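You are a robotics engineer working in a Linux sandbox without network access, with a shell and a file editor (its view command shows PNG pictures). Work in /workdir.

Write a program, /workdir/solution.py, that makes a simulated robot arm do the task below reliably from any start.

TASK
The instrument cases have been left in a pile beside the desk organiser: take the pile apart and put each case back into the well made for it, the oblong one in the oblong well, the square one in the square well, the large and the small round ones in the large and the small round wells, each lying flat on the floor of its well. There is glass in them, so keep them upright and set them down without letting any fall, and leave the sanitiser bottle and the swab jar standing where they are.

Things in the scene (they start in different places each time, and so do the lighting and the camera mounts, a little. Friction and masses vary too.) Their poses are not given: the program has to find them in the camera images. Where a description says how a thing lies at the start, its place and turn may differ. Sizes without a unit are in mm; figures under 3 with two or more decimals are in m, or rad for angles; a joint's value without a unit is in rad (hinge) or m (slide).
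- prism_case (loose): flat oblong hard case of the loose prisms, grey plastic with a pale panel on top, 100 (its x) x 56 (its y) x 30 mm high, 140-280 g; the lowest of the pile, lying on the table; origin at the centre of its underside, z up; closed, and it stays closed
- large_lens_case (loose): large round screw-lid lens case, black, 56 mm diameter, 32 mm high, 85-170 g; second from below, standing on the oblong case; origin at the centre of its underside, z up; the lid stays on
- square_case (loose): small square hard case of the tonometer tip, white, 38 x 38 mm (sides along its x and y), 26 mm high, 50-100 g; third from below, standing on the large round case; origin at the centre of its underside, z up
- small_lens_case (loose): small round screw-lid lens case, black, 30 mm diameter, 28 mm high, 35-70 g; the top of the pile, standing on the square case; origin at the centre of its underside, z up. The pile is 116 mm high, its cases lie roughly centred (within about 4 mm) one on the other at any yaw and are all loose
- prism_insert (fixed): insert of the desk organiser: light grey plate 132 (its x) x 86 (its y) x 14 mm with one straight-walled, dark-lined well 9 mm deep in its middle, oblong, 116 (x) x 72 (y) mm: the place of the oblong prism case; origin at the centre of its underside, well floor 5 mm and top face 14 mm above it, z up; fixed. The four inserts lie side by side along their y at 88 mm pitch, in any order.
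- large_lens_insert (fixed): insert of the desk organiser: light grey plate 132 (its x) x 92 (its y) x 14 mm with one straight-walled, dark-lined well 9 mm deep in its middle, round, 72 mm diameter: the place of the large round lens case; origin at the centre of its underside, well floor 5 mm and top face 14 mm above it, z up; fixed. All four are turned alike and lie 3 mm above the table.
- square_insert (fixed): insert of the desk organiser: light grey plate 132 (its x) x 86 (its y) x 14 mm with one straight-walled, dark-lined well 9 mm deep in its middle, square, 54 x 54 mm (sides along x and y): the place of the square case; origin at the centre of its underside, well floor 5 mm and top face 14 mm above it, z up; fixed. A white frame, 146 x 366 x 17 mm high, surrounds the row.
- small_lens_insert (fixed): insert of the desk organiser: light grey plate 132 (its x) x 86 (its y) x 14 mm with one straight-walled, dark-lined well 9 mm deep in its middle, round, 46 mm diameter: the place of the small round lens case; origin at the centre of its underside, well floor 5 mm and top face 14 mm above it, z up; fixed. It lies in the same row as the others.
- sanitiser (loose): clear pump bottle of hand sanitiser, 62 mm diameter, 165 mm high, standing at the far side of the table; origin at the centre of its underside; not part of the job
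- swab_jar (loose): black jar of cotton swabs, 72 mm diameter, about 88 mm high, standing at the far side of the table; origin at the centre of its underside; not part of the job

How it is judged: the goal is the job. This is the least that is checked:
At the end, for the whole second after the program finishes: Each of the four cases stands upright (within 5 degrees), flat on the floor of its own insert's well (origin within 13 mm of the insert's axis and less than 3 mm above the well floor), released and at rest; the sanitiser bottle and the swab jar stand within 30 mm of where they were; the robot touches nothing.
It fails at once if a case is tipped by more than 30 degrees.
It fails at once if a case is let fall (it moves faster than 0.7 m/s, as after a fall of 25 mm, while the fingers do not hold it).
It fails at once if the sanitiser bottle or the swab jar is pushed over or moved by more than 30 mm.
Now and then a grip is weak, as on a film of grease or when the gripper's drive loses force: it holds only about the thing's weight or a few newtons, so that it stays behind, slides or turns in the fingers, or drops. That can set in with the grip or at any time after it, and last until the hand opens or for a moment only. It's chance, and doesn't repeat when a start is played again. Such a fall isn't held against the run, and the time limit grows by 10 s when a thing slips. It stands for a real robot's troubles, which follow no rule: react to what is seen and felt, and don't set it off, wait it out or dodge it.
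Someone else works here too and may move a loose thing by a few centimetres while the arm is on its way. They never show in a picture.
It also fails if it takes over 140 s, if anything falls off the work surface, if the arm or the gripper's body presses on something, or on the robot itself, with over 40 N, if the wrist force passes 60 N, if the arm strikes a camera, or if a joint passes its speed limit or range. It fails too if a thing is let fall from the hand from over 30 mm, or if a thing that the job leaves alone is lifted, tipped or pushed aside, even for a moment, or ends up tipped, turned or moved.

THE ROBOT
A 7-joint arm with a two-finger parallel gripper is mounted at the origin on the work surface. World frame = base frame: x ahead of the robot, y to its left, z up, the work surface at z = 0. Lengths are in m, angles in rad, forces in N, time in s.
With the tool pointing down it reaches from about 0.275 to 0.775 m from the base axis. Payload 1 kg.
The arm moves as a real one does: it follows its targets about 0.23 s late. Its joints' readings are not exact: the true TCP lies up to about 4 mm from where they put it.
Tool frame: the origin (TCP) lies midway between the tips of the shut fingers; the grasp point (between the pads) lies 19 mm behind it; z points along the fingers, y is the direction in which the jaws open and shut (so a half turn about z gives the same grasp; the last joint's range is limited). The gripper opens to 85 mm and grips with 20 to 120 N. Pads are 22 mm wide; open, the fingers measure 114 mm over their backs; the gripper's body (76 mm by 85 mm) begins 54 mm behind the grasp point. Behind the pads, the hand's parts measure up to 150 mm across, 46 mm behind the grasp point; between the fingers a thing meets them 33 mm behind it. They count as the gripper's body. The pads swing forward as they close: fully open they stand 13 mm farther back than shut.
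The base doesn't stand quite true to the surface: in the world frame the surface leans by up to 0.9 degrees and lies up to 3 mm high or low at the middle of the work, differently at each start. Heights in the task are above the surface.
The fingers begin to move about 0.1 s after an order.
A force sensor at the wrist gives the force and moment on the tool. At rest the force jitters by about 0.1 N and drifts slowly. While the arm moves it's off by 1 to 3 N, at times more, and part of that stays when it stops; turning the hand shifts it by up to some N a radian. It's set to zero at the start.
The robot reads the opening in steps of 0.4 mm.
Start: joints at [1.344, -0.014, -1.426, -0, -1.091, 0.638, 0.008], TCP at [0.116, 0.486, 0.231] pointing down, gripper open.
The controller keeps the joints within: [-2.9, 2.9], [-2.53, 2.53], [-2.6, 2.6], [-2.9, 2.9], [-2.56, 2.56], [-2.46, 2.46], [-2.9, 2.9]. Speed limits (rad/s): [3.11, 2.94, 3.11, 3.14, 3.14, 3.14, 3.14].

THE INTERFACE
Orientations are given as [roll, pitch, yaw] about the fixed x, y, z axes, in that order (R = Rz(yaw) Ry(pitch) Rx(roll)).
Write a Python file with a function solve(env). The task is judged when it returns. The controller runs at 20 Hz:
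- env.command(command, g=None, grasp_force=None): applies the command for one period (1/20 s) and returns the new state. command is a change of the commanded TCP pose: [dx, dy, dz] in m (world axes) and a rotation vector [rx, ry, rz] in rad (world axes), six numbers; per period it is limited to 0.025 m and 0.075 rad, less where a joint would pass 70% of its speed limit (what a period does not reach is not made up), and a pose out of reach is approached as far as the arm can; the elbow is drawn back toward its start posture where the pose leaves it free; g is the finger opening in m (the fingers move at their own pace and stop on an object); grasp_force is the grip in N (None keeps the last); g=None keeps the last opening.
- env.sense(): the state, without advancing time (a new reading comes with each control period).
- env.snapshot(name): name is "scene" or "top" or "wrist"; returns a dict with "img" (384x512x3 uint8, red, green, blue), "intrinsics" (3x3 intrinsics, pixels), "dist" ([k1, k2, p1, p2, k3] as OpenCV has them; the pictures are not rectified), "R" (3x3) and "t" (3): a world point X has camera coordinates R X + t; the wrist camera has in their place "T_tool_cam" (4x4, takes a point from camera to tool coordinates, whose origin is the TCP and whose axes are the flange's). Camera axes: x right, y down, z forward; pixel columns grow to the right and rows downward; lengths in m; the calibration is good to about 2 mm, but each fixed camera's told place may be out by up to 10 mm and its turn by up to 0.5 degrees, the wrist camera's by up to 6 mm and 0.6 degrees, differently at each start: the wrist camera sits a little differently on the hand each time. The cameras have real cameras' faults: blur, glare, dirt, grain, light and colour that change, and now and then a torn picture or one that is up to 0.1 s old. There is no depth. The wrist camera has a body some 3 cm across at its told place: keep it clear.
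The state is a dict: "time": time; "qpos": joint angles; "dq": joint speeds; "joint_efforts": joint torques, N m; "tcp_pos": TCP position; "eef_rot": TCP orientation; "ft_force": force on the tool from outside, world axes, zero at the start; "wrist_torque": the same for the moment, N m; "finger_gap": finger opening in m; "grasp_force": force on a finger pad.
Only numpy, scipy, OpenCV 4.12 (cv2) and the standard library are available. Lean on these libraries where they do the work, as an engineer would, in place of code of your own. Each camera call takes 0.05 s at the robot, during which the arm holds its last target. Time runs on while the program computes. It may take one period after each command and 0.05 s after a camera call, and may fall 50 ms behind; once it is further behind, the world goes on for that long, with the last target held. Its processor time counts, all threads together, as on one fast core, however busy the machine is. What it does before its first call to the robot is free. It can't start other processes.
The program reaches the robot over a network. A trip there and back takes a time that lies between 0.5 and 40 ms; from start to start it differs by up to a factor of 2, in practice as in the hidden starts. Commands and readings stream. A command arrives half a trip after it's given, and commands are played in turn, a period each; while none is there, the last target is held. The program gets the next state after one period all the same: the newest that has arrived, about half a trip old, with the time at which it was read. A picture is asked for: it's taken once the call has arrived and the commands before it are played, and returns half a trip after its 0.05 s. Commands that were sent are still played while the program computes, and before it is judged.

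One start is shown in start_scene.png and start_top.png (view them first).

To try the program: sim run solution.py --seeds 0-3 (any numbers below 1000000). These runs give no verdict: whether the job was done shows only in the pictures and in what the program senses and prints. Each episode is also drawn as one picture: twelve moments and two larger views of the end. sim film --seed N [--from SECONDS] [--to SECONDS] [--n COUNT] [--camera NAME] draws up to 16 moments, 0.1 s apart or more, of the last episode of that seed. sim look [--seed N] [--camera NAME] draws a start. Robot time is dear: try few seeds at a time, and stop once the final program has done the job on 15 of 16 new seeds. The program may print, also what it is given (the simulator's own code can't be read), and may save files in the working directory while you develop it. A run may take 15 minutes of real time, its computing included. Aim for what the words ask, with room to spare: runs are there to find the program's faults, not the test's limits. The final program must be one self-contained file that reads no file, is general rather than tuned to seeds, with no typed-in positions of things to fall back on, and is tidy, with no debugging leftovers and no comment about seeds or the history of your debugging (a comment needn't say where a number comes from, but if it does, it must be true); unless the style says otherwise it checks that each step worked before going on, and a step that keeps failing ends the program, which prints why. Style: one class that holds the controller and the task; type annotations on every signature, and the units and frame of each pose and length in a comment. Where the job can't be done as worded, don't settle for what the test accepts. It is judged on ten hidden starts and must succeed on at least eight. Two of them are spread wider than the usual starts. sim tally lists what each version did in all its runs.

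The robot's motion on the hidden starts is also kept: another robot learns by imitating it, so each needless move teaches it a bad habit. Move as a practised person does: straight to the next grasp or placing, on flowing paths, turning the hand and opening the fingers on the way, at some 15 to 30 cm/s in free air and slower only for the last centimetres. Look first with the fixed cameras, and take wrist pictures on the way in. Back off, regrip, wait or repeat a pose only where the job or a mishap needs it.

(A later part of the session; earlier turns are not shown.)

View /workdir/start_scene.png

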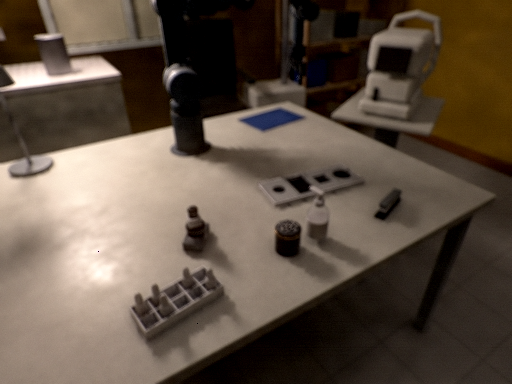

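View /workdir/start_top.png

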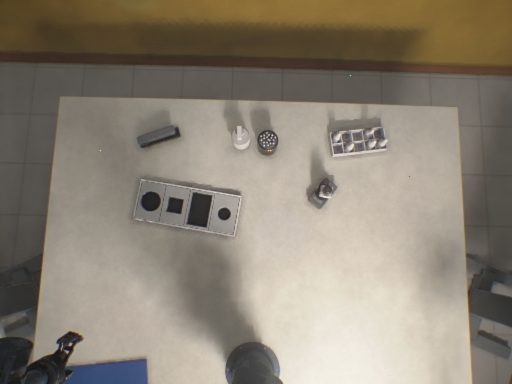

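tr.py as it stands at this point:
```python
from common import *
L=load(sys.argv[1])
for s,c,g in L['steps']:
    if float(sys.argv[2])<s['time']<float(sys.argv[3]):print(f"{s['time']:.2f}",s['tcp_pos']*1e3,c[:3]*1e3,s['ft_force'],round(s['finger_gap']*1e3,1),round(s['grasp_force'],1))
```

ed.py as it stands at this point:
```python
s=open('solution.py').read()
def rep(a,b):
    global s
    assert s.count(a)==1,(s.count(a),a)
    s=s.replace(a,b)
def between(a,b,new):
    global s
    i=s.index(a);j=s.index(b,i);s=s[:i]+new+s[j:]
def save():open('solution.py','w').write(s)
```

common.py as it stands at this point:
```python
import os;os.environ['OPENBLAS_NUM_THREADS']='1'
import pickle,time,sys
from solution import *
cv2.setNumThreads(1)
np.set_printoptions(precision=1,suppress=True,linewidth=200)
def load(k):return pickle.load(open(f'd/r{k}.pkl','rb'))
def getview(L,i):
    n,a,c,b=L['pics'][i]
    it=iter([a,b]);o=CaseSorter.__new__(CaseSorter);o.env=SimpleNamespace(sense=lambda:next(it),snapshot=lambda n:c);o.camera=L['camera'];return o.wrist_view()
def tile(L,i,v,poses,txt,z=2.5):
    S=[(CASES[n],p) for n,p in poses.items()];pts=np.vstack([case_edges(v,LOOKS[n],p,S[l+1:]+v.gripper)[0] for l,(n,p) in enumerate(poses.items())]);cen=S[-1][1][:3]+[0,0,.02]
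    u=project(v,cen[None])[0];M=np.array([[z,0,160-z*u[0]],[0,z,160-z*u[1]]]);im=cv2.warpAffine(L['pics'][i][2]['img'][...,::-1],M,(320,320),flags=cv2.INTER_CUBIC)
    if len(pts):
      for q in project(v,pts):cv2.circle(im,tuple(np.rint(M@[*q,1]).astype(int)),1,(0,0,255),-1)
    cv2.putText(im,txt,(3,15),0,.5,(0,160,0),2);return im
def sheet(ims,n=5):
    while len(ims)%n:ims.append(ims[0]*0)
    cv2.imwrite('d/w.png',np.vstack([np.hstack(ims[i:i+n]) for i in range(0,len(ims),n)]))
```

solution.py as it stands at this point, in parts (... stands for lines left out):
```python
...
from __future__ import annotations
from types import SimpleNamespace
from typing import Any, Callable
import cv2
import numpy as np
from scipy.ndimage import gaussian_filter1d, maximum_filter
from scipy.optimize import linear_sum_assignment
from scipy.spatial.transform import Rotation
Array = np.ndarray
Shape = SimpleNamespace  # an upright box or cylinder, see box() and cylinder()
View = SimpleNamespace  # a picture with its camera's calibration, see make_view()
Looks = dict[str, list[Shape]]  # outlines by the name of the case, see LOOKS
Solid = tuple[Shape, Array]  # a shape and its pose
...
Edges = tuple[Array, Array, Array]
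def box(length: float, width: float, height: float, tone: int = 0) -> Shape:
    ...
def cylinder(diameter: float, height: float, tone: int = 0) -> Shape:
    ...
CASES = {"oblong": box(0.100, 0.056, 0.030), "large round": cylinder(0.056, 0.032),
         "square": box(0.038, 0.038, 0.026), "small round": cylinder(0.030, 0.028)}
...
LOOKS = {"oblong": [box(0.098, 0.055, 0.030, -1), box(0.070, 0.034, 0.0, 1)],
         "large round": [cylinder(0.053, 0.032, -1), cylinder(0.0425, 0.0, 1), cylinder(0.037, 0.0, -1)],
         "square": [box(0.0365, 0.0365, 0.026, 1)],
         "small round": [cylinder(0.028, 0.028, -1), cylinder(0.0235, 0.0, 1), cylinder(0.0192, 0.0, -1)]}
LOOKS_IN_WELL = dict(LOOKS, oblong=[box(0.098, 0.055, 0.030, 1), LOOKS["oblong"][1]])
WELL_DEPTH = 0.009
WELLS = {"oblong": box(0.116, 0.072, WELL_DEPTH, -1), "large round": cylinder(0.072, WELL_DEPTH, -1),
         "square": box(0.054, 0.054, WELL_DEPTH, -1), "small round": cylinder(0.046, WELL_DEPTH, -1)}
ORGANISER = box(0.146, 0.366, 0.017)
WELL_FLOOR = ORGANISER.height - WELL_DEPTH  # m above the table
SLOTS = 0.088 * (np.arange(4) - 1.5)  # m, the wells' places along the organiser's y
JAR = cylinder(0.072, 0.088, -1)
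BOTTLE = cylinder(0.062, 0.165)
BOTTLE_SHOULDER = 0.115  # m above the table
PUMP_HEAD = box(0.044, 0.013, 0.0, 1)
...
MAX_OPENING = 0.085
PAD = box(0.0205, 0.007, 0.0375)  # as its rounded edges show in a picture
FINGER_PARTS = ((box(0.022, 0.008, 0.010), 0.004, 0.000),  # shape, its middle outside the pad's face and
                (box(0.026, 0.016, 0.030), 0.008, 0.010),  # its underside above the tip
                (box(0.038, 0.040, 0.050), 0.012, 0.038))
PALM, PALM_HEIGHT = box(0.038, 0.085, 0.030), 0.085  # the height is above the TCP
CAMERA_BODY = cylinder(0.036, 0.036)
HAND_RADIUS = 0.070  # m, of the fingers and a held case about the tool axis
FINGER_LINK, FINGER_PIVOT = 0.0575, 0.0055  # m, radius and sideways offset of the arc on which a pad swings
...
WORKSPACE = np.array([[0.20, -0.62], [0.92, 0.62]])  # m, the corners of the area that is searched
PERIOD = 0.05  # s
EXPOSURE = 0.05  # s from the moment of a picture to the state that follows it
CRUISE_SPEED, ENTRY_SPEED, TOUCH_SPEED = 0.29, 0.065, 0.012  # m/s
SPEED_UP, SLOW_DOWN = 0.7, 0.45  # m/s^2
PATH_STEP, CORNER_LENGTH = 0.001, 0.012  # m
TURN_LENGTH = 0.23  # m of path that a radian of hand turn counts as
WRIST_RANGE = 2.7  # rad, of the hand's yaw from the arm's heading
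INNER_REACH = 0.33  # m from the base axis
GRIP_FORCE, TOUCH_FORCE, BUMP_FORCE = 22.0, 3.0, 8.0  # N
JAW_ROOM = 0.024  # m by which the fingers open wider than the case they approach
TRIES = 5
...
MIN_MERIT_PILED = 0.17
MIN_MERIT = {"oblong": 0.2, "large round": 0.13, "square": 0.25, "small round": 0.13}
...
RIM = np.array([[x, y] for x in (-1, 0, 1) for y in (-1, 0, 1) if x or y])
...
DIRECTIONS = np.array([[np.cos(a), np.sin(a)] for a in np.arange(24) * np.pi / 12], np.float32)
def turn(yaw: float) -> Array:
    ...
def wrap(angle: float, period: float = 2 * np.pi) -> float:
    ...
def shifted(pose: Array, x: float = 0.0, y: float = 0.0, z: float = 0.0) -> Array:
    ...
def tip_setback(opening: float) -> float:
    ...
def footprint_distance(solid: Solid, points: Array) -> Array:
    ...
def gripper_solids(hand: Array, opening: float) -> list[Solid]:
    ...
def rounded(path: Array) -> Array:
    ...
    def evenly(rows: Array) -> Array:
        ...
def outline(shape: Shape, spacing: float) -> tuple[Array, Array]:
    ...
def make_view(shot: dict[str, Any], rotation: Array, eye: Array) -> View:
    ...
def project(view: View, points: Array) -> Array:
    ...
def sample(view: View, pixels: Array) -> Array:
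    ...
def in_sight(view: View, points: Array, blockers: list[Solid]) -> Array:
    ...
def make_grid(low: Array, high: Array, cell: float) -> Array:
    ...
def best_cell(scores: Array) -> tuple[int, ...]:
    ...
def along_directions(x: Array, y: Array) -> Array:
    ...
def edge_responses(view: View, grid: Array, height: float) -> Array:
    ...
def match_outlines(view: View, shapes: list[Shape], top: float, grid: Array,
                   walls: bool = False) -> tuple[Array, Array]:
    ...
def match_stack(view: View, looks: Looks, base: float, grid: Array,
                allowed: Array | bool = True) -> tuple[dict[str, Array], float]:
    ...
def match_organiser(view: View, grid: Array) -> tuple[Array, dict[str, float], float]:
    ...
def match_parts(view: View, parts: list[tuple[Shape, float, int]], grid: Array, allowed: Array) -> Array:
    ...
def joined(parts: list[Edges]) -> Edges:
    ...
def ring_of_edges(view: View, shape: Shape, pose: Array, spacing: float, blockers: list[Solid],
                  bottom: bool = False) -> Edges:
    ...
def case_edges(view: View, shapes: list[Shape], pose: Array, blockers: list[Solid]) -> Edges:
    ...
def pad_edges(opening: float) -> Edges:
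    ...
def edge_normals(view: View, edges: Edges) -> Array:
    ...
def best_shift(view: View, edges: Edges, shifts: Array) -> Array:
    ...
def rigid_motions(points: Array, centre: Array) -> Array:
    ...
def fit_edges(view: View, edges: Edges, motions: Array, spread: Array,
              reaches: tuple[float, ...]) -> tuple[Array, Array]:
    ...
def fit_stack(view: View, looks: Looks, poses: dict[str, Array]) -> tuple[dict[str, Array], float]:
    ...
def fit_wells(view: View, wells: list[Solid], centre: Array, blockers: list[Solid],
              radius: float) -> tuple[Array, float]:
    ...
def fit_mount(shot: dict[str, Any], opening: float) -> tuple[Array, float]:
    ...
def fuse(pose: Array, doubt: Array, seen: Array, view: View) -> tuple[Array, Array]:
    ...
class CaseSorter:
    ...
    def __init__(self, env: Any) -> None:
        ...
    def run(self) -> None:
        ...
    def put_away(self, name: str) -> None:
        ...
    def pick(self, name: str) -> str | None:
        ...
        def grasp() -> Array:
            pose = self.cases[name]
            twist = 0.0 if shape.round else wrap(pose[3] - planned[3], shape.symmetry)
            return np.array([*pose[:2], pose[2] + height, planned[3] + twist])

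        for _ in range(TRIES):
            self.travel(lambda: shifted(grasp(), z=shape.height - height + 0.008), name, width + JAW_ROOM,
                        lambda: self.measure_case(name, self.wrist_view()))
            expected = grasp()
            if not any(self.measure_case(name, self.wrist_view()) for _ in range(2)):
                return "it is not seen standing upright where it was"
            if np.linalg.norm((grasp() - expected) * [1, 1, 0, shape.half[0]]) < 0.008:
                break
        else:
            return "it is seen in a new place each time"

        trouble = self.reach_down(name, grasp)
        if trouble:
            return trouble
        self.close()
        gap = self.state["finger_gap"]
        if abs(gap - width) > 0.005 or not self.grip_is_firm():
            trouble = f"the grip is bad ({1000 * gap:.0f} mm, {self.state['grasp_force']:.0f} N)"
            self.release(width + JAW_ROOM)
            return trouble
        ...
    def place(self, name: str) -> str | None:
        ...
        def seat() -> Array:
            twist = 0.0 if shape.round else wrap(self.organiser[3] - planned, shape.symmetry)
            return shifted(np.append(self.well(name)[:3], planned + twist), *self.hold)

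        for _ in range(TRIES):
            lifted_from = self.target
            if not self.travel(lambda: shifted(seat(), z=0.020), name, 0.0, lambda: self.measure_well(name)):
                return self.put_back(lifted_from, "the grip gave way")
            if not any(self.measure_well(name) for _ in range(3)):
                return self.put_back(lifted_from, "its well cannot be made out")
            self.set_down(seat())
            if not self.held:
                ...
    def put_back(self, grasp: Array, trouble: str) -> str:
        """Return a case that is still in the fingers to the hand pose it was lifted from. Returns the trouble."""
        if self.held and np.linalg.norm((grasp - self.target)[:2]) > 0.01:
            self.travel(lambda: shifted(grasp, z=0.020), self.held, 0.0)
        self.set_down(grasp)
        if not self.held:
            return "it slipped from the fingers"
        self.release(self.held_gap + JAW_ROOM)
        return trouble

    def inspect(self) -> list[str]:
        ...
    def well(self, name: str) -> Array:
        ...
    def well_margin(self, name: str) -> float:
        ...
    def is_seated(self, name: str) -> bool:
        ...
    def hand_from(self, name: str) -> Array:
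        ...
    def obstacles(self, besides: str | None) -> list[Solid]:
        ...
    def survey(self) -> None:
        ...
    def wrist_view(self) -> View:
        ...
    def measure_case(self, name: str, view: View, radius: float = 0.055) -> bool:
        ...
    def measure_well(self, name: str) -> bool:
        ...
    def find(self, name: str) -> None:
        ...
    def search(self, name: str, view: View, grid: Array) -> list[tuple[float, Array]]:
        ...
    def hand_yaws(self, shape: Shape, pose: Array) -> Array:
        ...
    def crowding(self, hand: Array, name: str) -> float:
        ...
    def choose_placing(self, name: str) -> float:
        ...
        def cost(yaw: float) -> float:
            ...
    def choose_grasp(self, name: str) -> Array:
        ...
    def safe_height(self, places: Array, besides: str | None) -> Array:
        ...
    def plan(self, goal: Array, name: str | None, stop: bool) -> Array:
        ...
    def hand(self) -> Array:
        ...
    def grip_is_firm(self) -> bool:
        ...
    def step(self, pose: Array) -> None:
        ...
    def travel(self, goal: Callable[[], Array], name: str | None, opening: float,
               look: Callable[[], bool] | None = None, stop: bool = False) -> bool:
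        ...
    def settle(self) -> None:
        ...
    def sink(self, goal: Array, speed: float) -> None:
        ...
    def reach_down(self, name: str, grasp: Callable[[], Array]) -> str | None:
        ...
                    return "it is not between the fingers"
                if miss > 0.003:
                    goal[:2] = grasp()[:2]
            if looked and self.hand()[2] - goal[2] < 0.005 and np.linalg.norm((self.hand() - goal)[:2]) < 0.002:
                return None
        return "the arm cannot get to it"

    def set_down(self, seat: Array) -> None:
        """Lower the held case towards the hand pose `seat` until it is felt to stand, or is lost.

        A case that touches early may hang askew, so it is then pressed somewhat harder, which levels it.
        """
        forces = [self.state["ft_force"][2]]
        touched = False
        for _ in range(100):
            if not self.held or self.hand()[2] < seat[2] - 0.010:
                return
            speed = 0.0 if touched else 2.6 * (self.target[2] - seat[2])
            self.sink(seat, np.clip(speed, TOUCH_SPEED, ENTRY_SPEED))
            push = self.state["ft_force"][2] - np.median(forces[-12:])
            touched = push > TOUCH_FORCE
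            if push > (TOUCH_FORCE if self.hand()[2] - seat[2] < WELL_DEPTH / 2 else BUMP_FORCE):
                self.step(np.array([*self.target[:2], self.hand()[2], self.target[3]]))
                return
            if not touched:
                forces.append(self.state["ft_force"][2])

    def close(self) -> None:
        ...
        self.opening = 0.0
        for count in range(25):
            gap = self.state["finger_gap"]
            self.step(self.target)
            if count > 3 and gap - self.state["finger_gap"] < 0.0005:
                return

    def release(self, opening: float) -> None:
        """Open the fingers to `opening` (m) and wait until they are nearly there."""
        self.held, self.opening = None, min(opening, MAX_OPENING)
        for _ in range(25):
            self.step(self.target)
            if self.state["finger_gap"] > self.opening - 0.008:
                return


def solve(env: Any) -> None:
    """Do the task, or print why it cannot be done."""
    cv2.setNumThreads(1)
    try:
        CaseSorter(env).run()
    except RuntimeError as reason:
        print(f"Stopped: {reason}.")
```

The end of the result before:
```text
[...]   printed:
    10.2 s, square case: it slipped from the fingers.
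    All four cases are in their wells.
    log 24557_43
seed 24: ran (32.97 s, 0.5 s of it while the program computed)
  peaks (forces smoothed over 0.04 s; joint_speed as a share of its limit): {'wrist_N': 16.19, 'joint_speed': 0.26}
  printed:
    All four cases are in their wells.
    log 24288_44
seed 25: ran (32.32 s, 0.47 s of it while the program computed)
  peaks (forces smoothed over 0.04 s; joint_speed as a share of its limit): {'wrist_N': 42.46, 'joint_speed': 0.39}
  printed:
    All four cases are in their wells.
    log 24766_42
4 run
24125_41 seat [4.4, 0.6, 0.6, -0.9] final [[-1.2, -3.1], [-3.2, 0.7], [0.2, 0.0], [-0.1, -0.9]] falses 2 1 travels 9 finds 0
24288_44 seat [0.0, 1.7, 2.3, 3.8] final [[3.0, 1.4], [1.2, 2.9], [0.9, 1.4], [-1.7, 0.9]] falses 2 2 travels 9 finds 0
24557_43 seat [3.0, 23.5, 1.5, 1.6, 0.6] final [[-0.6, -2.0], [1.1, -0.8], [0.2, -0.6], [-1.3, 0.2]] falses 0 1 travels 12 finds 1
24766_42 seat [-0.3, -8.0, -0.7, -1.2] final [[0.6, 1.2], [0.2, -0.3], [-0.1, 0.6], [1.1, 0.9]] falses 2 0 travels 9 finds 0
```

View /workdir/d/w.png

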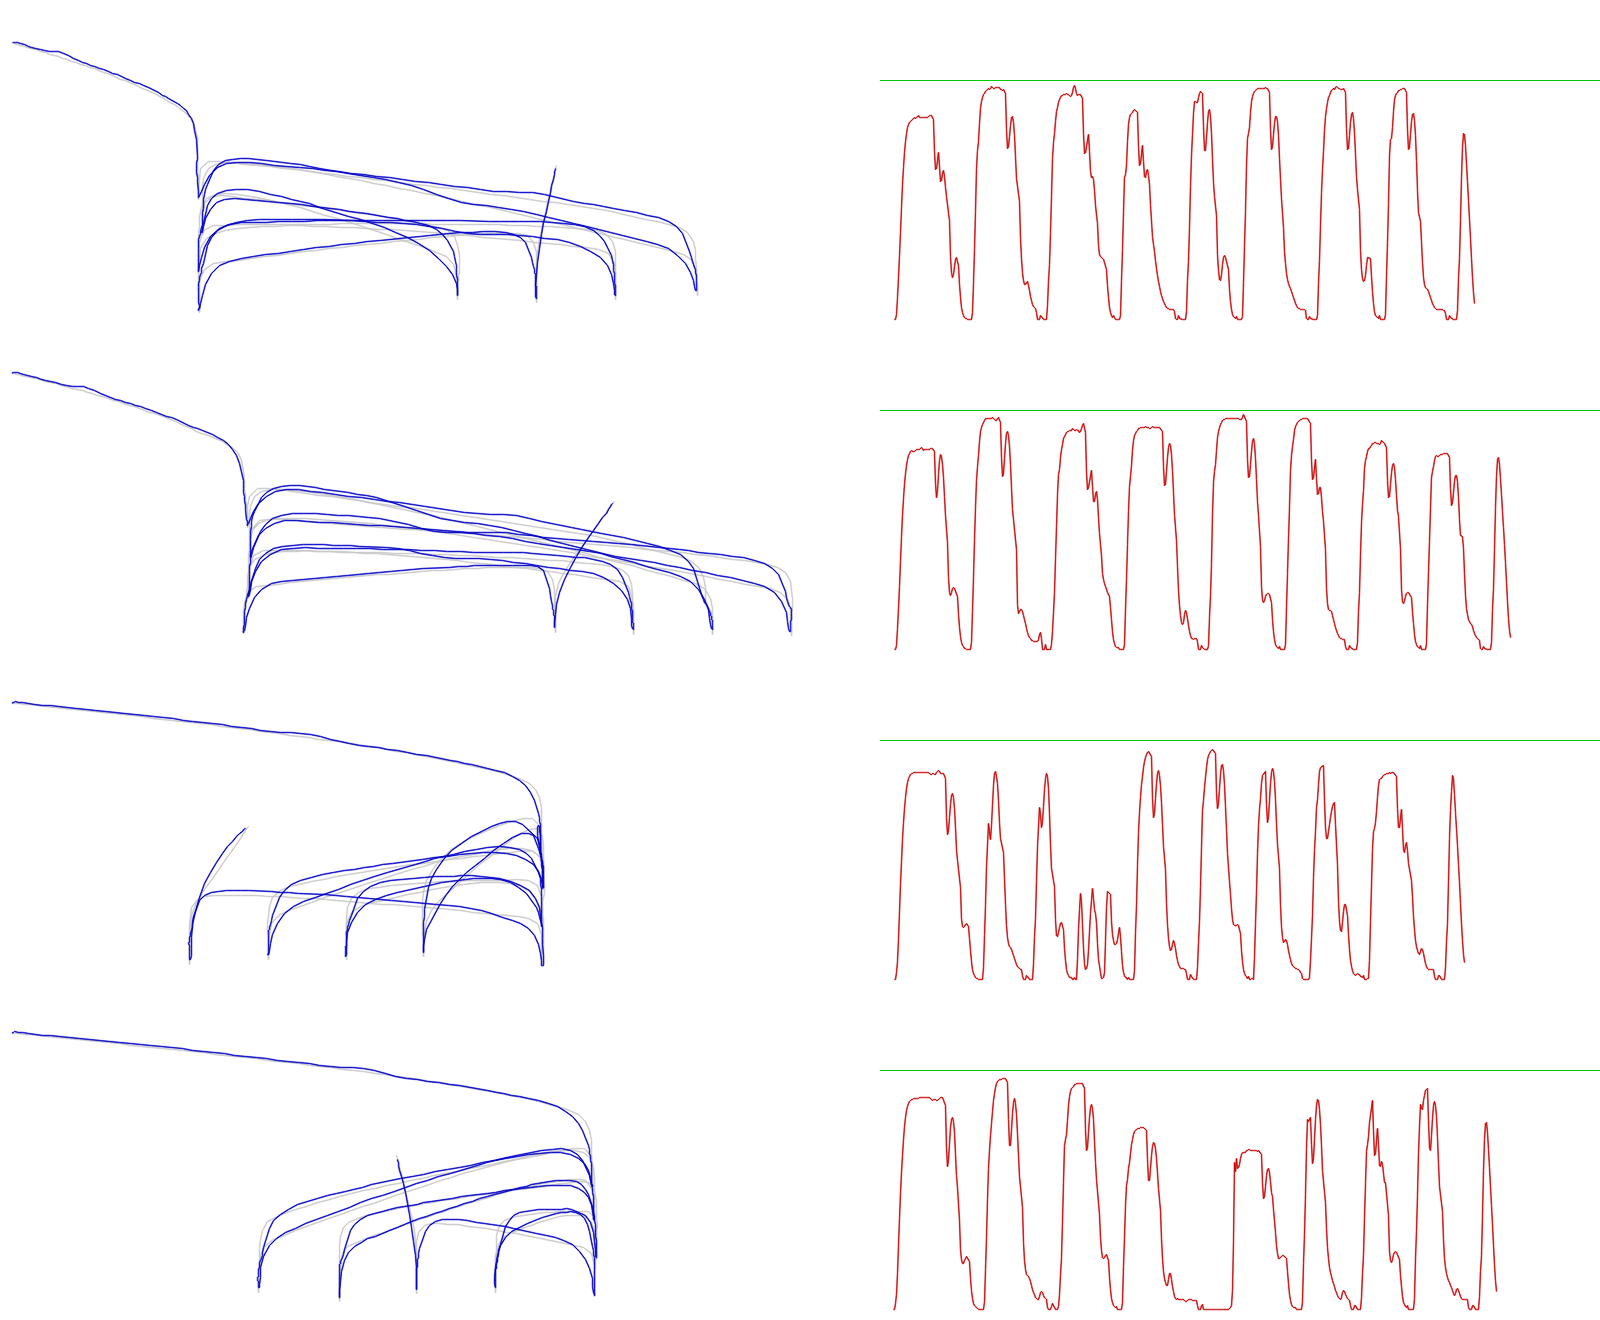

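```bash
cd /workdir; grep -vE "match_" d/r24766_42.txt | sed -n 18,48p | cut -c1-130; python3 tr.py 24766_42 13.6 17.6
```

```text
6.99-7.08 measure_well True [615.5 212.6   5.7 -56.3]
7.08-8.43 set_down None above seat [ 0.3  0.4 -0.3  0. ]
8.43-8.62 release None 
      fit_stack pic 8 [616.5 213.6   6.4   0. ] q=0.59 0ms
8.70-8.70 measure_case True small round [616.4 213.6   6.3   0. ] rel well [ 0.9  1.   0.7 56.3]
4.92-8.70 place None 
      fit_stack pic 9 [ 435.8 -160.8   61.9 1093.4] q=0.69 8ms
10.18-10.18 measure_case True square [ 436.  -160.7   62.7 1093.4]
8.70-10.82 travel True 
      fit_stack pic 10 [ 435.7 -161.    61.1 1077.9] q=0.91 8ms
10.91-10.91 measure_case True square [ 436.2 -160.3   62.4 1077.9]
      fit_stack pic 11 [ 434.6 -161.4   62.3 1106.5] q=0.65 4ms
11.38-11.38 measure_case True square [ 434.8 -161.4   62.2 1106.5]
10.91-11.48 reach_down None goal [ 434.8 -161.4   73.9 -464.3] off [  1.2   1.8   4.4 -25.7]
11.48-11.83 close None gap 37.5 F 24.3
8.70-11.83 pick None 
      fit_wells pic 12 [612.6 124.    3.8 -61.3] q=0.76 3ms
13.18-13.26 measure_well True [611.9 124.1   4.8 -61.3]
11.83-13.91 travel True 
      fit_wells pic 13 [609.8 123.3   6.6 -56.8] q=0.87 2ms
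13.91-13.99 measure_well True [610.2 123.8   5.4 -56.8]
13.99-15.94 set_down None above seat [ 0.2  0.4 -8.  -0.2]
15.94-17.19 release None 
      fit_stack pic 14 [ 609.7  123.5    4.8 1481.4] q=0.65 2ms
17.27-17.27 measure_case True square [ 609.7  123.5    4.9 1481.4] rel well [  -0.5   -0.2   -0.5 1538.3]
11.83-17.27 place None 
      fit_stack pic 15 [ 434.  -164.1   30.1    0. ] q=0.73 4ms
19.00-19.00 measure_case True large round [ 434.5 -163.4   30.2    0. ]
17.27-19.65 travel True 
      fit_stack pic 16 [ 434.9 -162.7   31.1    0. ] q=0.84 4ms
19.73-19.73 measure_case True large round [ 434.8 -162.8   30.4    0. ]
13.61 [577.7  66.7  83.8] [ 4.9  7.8 -2.7] [ 0.4  0.7 -0. ] 37.5 22.6
13.66 [583.4  75.4  82.3] [ 3.7  5.9 -4.6] [ 0.6  0.5 -0. ] 37.5 22.6
13.71 [589.   84.   80.6] [ 2.1  3.3 -7.4] [ 0.3  0.9 -0.2] 37.5 22.6
13.76 [594.4  92.2  78.4] [ 0.7  1.1 -7.8] [ 0.7  0.6 -0. ] 37.5 22.6
13.81 [599.5  99.7  75.4] [ 0.2  0.3 -7. ] [0.7 0.5 0.4] 37.5 22.6
13.86 [603.7 105.9  71.3] [ 0.1  0.1 -5. ] [ 0.8  1.1 -0.1] 37.5 22.6
13.91 [606.5 110.7  66.1] [ 0.  0. -3.] [ 1.3  0.7 -0.4] 37.5 22.6
14.04 [607.7 117.   50.8] [-0.7 -0.1 -2.5] [ 0.5  0.5 -1.2] 37.5 22.6
14.09 [608.4 118.4  46.6] [-0.4 -0.1 -2.2] [ 0.5  0.5 -0.7] 37.5 22.6
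14.14 [609.2 119.5  43.7] [-0.2 -0.1 -1.9] [ 0.6  0.6 -1. ] 37.5 22.6
14.19 [610.2 120.4  41.7] [-0.1 -0.  -1.7] [ 0.7  0.9 -0.5] 37.5 22.6
14.24 [611.2 121.2  40.2] [-0.1 -0.  -1.4] [ 0.9  1.1 -0.2] 37.5 22.6
14.29 [612.1 121.9  39. ] [-0.1 -0.  -1.3] [ 1.   1.1 -0.1] 37.5 22.6
14.34 [613.  122.4  37.8] [-0.  -0.  -1.1] [0.8 0.9 0.1] 37.5 22.6
14.39 [613.4 122.8  36.4] [-0. -0. -1.] [ 1.1  0.9 -0. ] 37.5 22.6
14.44 [613.2 123.   34.5] [-0.  -0.  -0.8] [ 0.9  0.7 -0.1] 37.5 22.6
14.49 [612.5 123.   32.3] [-0.  -0.  -0.7] [ 0.6  0.5 -0.2] 37.5 22.6
14.54 [611.7 122.9  30.2] [-0.  -0.  -0.6] [ 0.8  0.5 -0.1] 37.5 22.6
14.59 [611.1 122.9  28.3] [-0.  -0.  -0.6] [ 0.9  0.6 -0.4] 37.5 22.6
14.64 [610.7 122.9  26.9] [-0.  -0.  -0.6] [ 0.6  0.4 -0.6] 37.5 22.6
14.69 [610.5 122.9  25.8] [-0.  -0.  -0.6] [ 0.5  0.4 -0.2] 37.5 22.6
14.74 [610.5 122.9  24.9] [-0.  -0.  -0.6] [ 0.6  0.8 -0.4] 37.5 22.5
14.79 [610.5 122.9  24.1] [-0.  -0.  -0.6] [ 0.7  0.7 -0.5] 37.9 10.0
14.84 [610.5 123.   23.5] [-0.  -0.  -0.6] [ 0.8  0.6 -0.5] 37.9 9.0
14.89 [610.5 123.   22.8] [-0.  -0.  -0.6] [ 0.8  0.9 -0.2] 37.9 8.4
14.94 [610.5 123.   22.1] [-0.  -0.  -0.6] [ 0.8  0.8 -0.2] 37.9 8.2
14.99 [610.4 123.   21.4] [-0.  -0.  -0.6] [ 0.8  0.7 -0.2] 37.9 8.2
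15.04 [610.4 123.   20.7] [-0.  -0.  -0.6] [ 0.9  0.5 -0.4] 37.9 8.2
15.09 [610.3 123.   20.1] [-0.  -0.  -0.6] [ 0.6  0.8 -0.3] 37.9 8.2
15.14 [610.3 123.   19.4] [-0.  -0.  -0.6] [ 0.8  0.6 -0.5] 37.9 8.2
15.19 [610.3 123.   18.8] [-0.  -0.  -0.6] [ 0.7  0.7 -0. ] 37.9 8.2
15.24 [610.3 123.   18.2] [-0.  -0.  -0.6] [0.8 0.8 1. ] 37.9 8.2
15.29 [610.3 123.   17.7] [-0.  -0.  -0.6] [0.5 0.7 1.1] 37.9 8.2
15.34 [610.3 123.   17.1] [-0.  -0.  -0.6] [0.2 0.7 1.2] 37.9 8.2
15.39 [610.3 123.   16.5] [-0.  -0.  -0.6] [0.3 0.7 1.2] 37.9 8.2
15.44 [610.3 123.   15.9] [-0.  -0.  -0.6] [0.6 0.4 1. ] 37.9 8.2
15.49 [610.3 123.   15.3] [-0.  -0.  -0.6] [0.7 0.6 1. ] 37.9 8.2
15.54 [610.3 123.   14.6] [-0.  -0.  -0.6] [0.7 0.5 1. ] 37.9 8.2
15.59 [610.3 123.   14. ] [-0.  -0.  -0.6] [0.6 0.4 1.1] 37.9 8.2
15.64 [610.3 123.   13.4] [-0.  -0.  -0.6] [0.7 0.6 0.8] 37.9 8.2
15.69 [610.3 123.   12.8] [-0.  -0.  -0.6] [0.8 0.5 1. ] 37.9 8.2
15.74 [610.3 123.   12.1] [-0.  -0.  -0.6] [0.7 0.8 0.9] 37.9 8.2
15.79 [610.3 123.   11.5] [-0.  -0.  -0.6] [0.6 0.6 1.1] 37.9 8.2
15.84 [610.3 123.   10.9] [-0.  -0.  -0.6] [0.7 0.6 1.2] 37.9 8.2
15.89 [610.3 123.   10.7] [-0.  -0.  -0.6] [-1.5 -0.1 18. ] 37.5 28.2
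15.94 [610.3 123.   10.7] [0. 0. 4.] [-1.8  0.3 16.7] 37.5 27.9
15.99 [610.3 123.   10.7] [0. 0. 0.] [-2.7 -0.  17.2] 37.5 28.0
16.04 [610.3 123.   10.7] [0. 0. 0.] [-2.6  0.1 17.3] 37.5 28.0
16.09 [610.3 123.   10.4] [0. 0. 0.] [ 0.2  0.7 -0.9] 40.1 0.0
16.14 [610.2 123.   10.1] [0. 0. 0.] [0.4 1.3 4.1] 42.0 22.6
16.19 [610.2 123.   10. ] [0. 0. 0.] [0.  1.5 3. ] 42.0 22.4
16.24 [610.2 123.   10. ] [0. 0. 0.] [-0.   1.3  2.9] 42.0 22.3
16.29 [610.2 123.   10. ] [0. 0. 0.] [-0.   1.5  3. ] 42.0 22.3
16.34 [610.2 123.   10. ] [0. 0. 0.] [-0.1  1.5  2.9] 42.0 22.3
16.39 [610.2 123.   10. ] [0. 0. 0.] [-0.1  1.4  3. ] 42.0 22.3
16.44 [610.2 123.   10. ] [0. 0. 0.] [-0.1  1.4  2.9] 42.0 22.3
16.49 [610.2 123.   10. ] [0. 0. 0.] [-0.1  1.5  2.8] 42.0 22.3
16.54 [610.2 123.   10. ] [0. 0. 0.] [-0.   1.5  2.9] 42.0 22.3
16.59 [610.2 123.   10. ] [0. 0. 0.] [1.  1.7 2.7] 42.0 22.4
16.64 [610.2 123.   10. ] [0. 0. 0.] [1.3 1.8 2.8] 42.0 22.4
16.69 [610.2 123.   10. ] [0. 0. 0.] [1.7 1.9 3.6] 42.4 22.4
16.74 [610.2 123.   10. ] [0. 0. 0.] [2.3 1.9 3.9] 42.4 22.5
16.79 [610.2 123.   10. ] [0. 0. 0.] [2.8 2.  4.2] 42.4 22.5
16.84 [610.2 123.   10. ] [0. 0. 0.] [3.2 2.2 4.4] 42.4 22.5
16.89 [610.1 123.   10. ] [0. 0. 0.] [3.7 2.2 4.6] 42.4 22.6
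16.94 [610.1 123.   10. ] [0. 0. 0.] [4.1 2.3 4.7] 42.4 22.6
16.99 [610.1 123.   10. ] [0. 0. 0.] [4.6 2.4 4.9] 42.4 22.6
17.04 [610.1 123.   10. ] [0. 0. 0.] [5.1 2.4 1.6] 42.4 22.7
17.09 [610.1 123.   10.1] [0. 0. 0.] [ 5.7  2.6 -0.8] 42.4 22.6
17.14 [610.1 123.   10.1] [0. 0. 0.] [ 5.8  2.4 -1.7] 42.4 22.5
17.19 [610.1 123.   10.1] [0. 0. 0.] [ 5.8  2.5 -1.4] 42.4 22.5
17.32 [610.1 123.   10.1] [-0. -0.  2.] [ 5.8  2.7 -1.2] 42.4 22.5
17.38 [610.1 123.   10.1] [-0. -0.  3.] [ 6.1  2.7 -1.1] 42.4 22.5
17.43 [610.1 123.   10.1] [-0. -0.  5.] [ 6.8  2.8 -3.5] 42.4 22.6
17.48 [610.1 122.9  10.2] [-0.  -0.1  7. ] [ 8.6  3.3 -9.6] 42.0 22.6
17.52 [610.  122.9  10.3] [-0.2 -0.4  9. ] [ 11.8   3.8 -18.2] 42.0 22.6
17.57 [610.  122.9  10.6] [-1.4 -2.2 10.1] [ 17.7   4.7 -39.8] 42.0 22.7
```

```bash
cd /workdir; python3 - <<'E'
from ed import *
between("    def set_down","    def close",'''    def set_down(self, seat: Array, lowest: float) -> None:
        """Lower the held case towards the hand pose `seat` until it is felt to stand, or is lost.

        A case that touches early may hang askew, so it is then pressed somewhat harder, which levels it.
        One in a weak grip slides without being felt, so the TCP goes no lower than z = `lowest` (m).
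        """
        forces = [self.state["ft_force"][2]]
        touched = False
        for _ in range(70):
            if not self.held or self.hand()[2] < lowest + 0.0018:
                return
            speed = np.clip(0.0 if touched else 2.6 * (self.target[2] - seat[2]), TOUCH_SPEED, ENTRY_SPEED)
            self.sink(seat, min(speed, (self.target[2] - lowest) / PERIOD))
            push = self.state["ft_force"][2] - np.median(forces[-12:])
            touched = push > TOUCH_FORCE
            if push > (TOUCH_FORCE if self.hand()[2] - seat[2] < WELL_DEPTH / 2 else BUMP_FORCE):
                self.step(np.array([*self.target[:2], self.hand()[2], self.target[3]]))
                return
            if not touched:
                forces.append(self.state["ft_force"][2])

''')
between("    def release","def solve",'''    def release(self, opening: float) -> None:
        """Open the fingers to `opening` (m); should they jam against something, ease them off it."""
        self.held, self.opening = None, min(opening, MAX_OPENING)
        shut = self.state["finger_gap"]
        for _ in range(10):
            self.step(self.target)
            if self.state["finger_gap"] > self.opening - 0.004:
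                return
        self.opening = (shut + self.state["finger_gap"]) / 2


''')
rep("            self.set_down(seat())\n","            self.set_down(seat(), self.well(name)[2] + WELL_DEPTH - tip_setback(self.held_gap))\n")
rep("self.set_down(grasp)","self.set_down(grasp, grasp[2] - 0.004)")
rep("            self.release(width + JAW_ROOM)\n","            self.release(width + JAW_ROOM)\n")
save()
E
grep -n "release" solution.py; cat > t8.py <<'E'
from common import *
import glob
for f in sorted(glob.glob('d/r*.pkl'),key=os.path.getmtime):
    L=pickle.load(open(f,'rb'));P=L['pics']
    ms=[fit_mount(c,b['finger_gap']) for n,a,c,b in P[3:] if n=='wrist' and b['finger_gap']>.05 and b['grasp_force']<1 and abs(a['finger_gap']-b['finger_gap'])<.001]
    m=np.median([e for e,q in ms if q>.8],0)
    c=dict(P[1][2]);c['img']=cv2.addWeighted(c['img'],.5,P[2][2]['img'],.5,0);v=make_view(c,c['R'],-c['R'].T@c['t'])
    org,_,ws=match_organiser(v,make_grid(*WORKSPACE,.004));g=make_grid(*WORKSPACE,.003);free=footprint_distance((ORGANISER,org),g)>.015
    lk={n:LOOKS[n][:1] for n in CASES};p,s=match_stack(v,lk,0,g,free);p2,s2=match_stack(v,lk,0,g,free&(np.linalg.norm(g-p['square'][:2],axis=-1)>.05))
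    print(f,(L['camera']-m)*1e3,round(fit_mount(P[0][2],.0855)[1],2),'org',round(ws,2),org*1e3,'pile',round(s,2),round(s2,2),p['square'][:2]*1e3)
E
python3 t8.py
```

```text
545:            self.release(width + JAW_ROOM)
576:        self.release(self.held_gap + 0.014)
589:        self.release(self.held_gap + JAW_ROOM)
939:    def release(self, opening: float) -> None:
d/r0.pkl [ 0.2  0.  -0.6] 0.89 org 0.7 [ 632.   116.     0.  -210.8] pile 0.55 0.37 [ 533. -248.]
d/r1.pkl [ 0.5 -0.  -1.4] 0.86 org 0.71 [604.  -92.    0.  189.2] pile 0.51 0.38 [605. 157.]
d/r2.pkl [ 0.3  0.  -0.8] 1.0 org 0.73 [ 524.  -224.     0.    29.2] pile 0.48 0.38 [458. 256.]
d/r3.pkl [ 0.1 -0.  -1. ] 0.86 org 0.71 [ 556.   244.     0.  -170.8] pile 0.45 0.37 [ 635. -203.]
d/r4.pkl [ 0.4 -0.  -1.2] 1.0 org 0.71 [ 540.   156.     0.  -170.8] pile 0.55 0.35 [ 551. -119.]
d/r60766_48.pkl [ 0.4 -0.1 -1.6] 0.92 org 0.64 [ 516.  -256.     0.  -130.8] pile 0.54 0.36 [665. 187.]
d/r66504_58.pkl [ 0.3  0.  -0.8] 0.94 org 0.65 [ 440.  -184.     0.  -130.8] pile 0.5 0.4 [503. 124.]
d/r67134_59.pkl [ 0.5  0.  -1.5] 0.93 org 0.7 [528.  156.    0.  -50.8] pile 0.45 0.38 [ 656. -278.]
d/r67534_57.pkl [ 0.4 -0.  -1.2] 0.94 org 0.63 [ 464.  -280.     0.   109.2] pile 0.55 0.37 [653. 112.]
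d/r67573_60.pkl [ 0.3  0.1 -1. ] 0.89 org 0.64 [556.  204.    0.  109.2] pile 0.56 0.38 [ 506. -173.]
d/r71389_34.pkl [ 0.3 -0.  -1.1] 0.93 org 0.71 [ 492.   100.     0.  -210.8] pile 0.51 0.36 [ 452. -203.]
d/r71996_14.pkl [ 0.3 -0.  -1.1] 0.96 org 0.69 [ 528.  -172.     0.   -90.8] pile 0.49 0.33 [581. 256.]
d/r72023_10.pkl [ 0.5 -0.  -1.3] 1.0 org 0.63 [ 588.   -88.     0.  -130.8] pile 0.5 0.36 [629. 220.]
d/r72115_32.pkl [ 0.4 -0.  -1. ] 0.99 org 0.67 [ 524.   264.     0.  -130.8] pile 0.51 0.37 [ 623. -134.]
d/r86908_91.pkl [ 0.4 -0.1 -1.2] 0.94 org 0.66 [ 508.  -184.     0.   149.2] pile 0.48 0.37 [494.  88.]
d/r87261_95.pkl [ 0.1  0.1 -1.1] 0.81 org 0.71 [444.  112.    0.  -50.8] pile 0.55 0.38 [ 467. -179.]
d/r89053_96.pkl [ 0.3 -0.  -1.3] 0.94 org 0.73 [ 484.   156.     0.  -170.8] pile 0.49 0.37 [ 626. -221.]
d/r89296_93.pkl [ 0.3  0.  -0.9] 1.0 org 0.69 [ 500.  -184.     0.   -50.8] pile 0.48 0.37 [614. 211.]
d/r03564_96.pkl [-0.  -0.  -0.5] 0.89 org 0.64 [ 632.  -140.     0.  -170.8] pile 0.53 0.35 [494. 172.]
d/r05181_98.pkl [ 0.4  0.1 -0.8] 0.94 org 0.7 [ 456.    88.     0.  -170.8] pile 0.48 0.36 [ 581. -191.]
d/r07088_97.pkl [ 0.3  0.1 -1.1] 0.88 org 0.71 [ 432.  -132.     0.  -170.8] pile 0.51 0.39 [536. 223.]
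d/r09372_99.pkl [ 0.3 -0.  -0.8] 0.97 org 0.74 [ 540.  -260.     0.   -10.8] pile 0.49 0.38 [455. 136.]
d/r24125_41.pkl [ 0.5  0.  -1.3] 0.93 org 0.73 [ 560.  -140.     0.    29.2] pile 0.48 0.4 [611. 274.]
d/r24288_44.pkl [ 0.4  0.1 -0.7] 1.0 org 0.67 [ 576.  -232.     0.   -10.8] pile 0.45 0.4 [587. 232.]
d/r24557_43.pkl [ 0.2  0.2 -1.1] 0.9 org 0.65 [ 580.   156.     0.  -170.8] pile 0.53 0.38 [ 506. -107.]
d/r24766_42.pkl [ 0.5 -0.1 -1.5] 1.0 org 0.67 [600.   84.    0.  -50.8] pile 0.47 0.36 [ 431. -158.]
```

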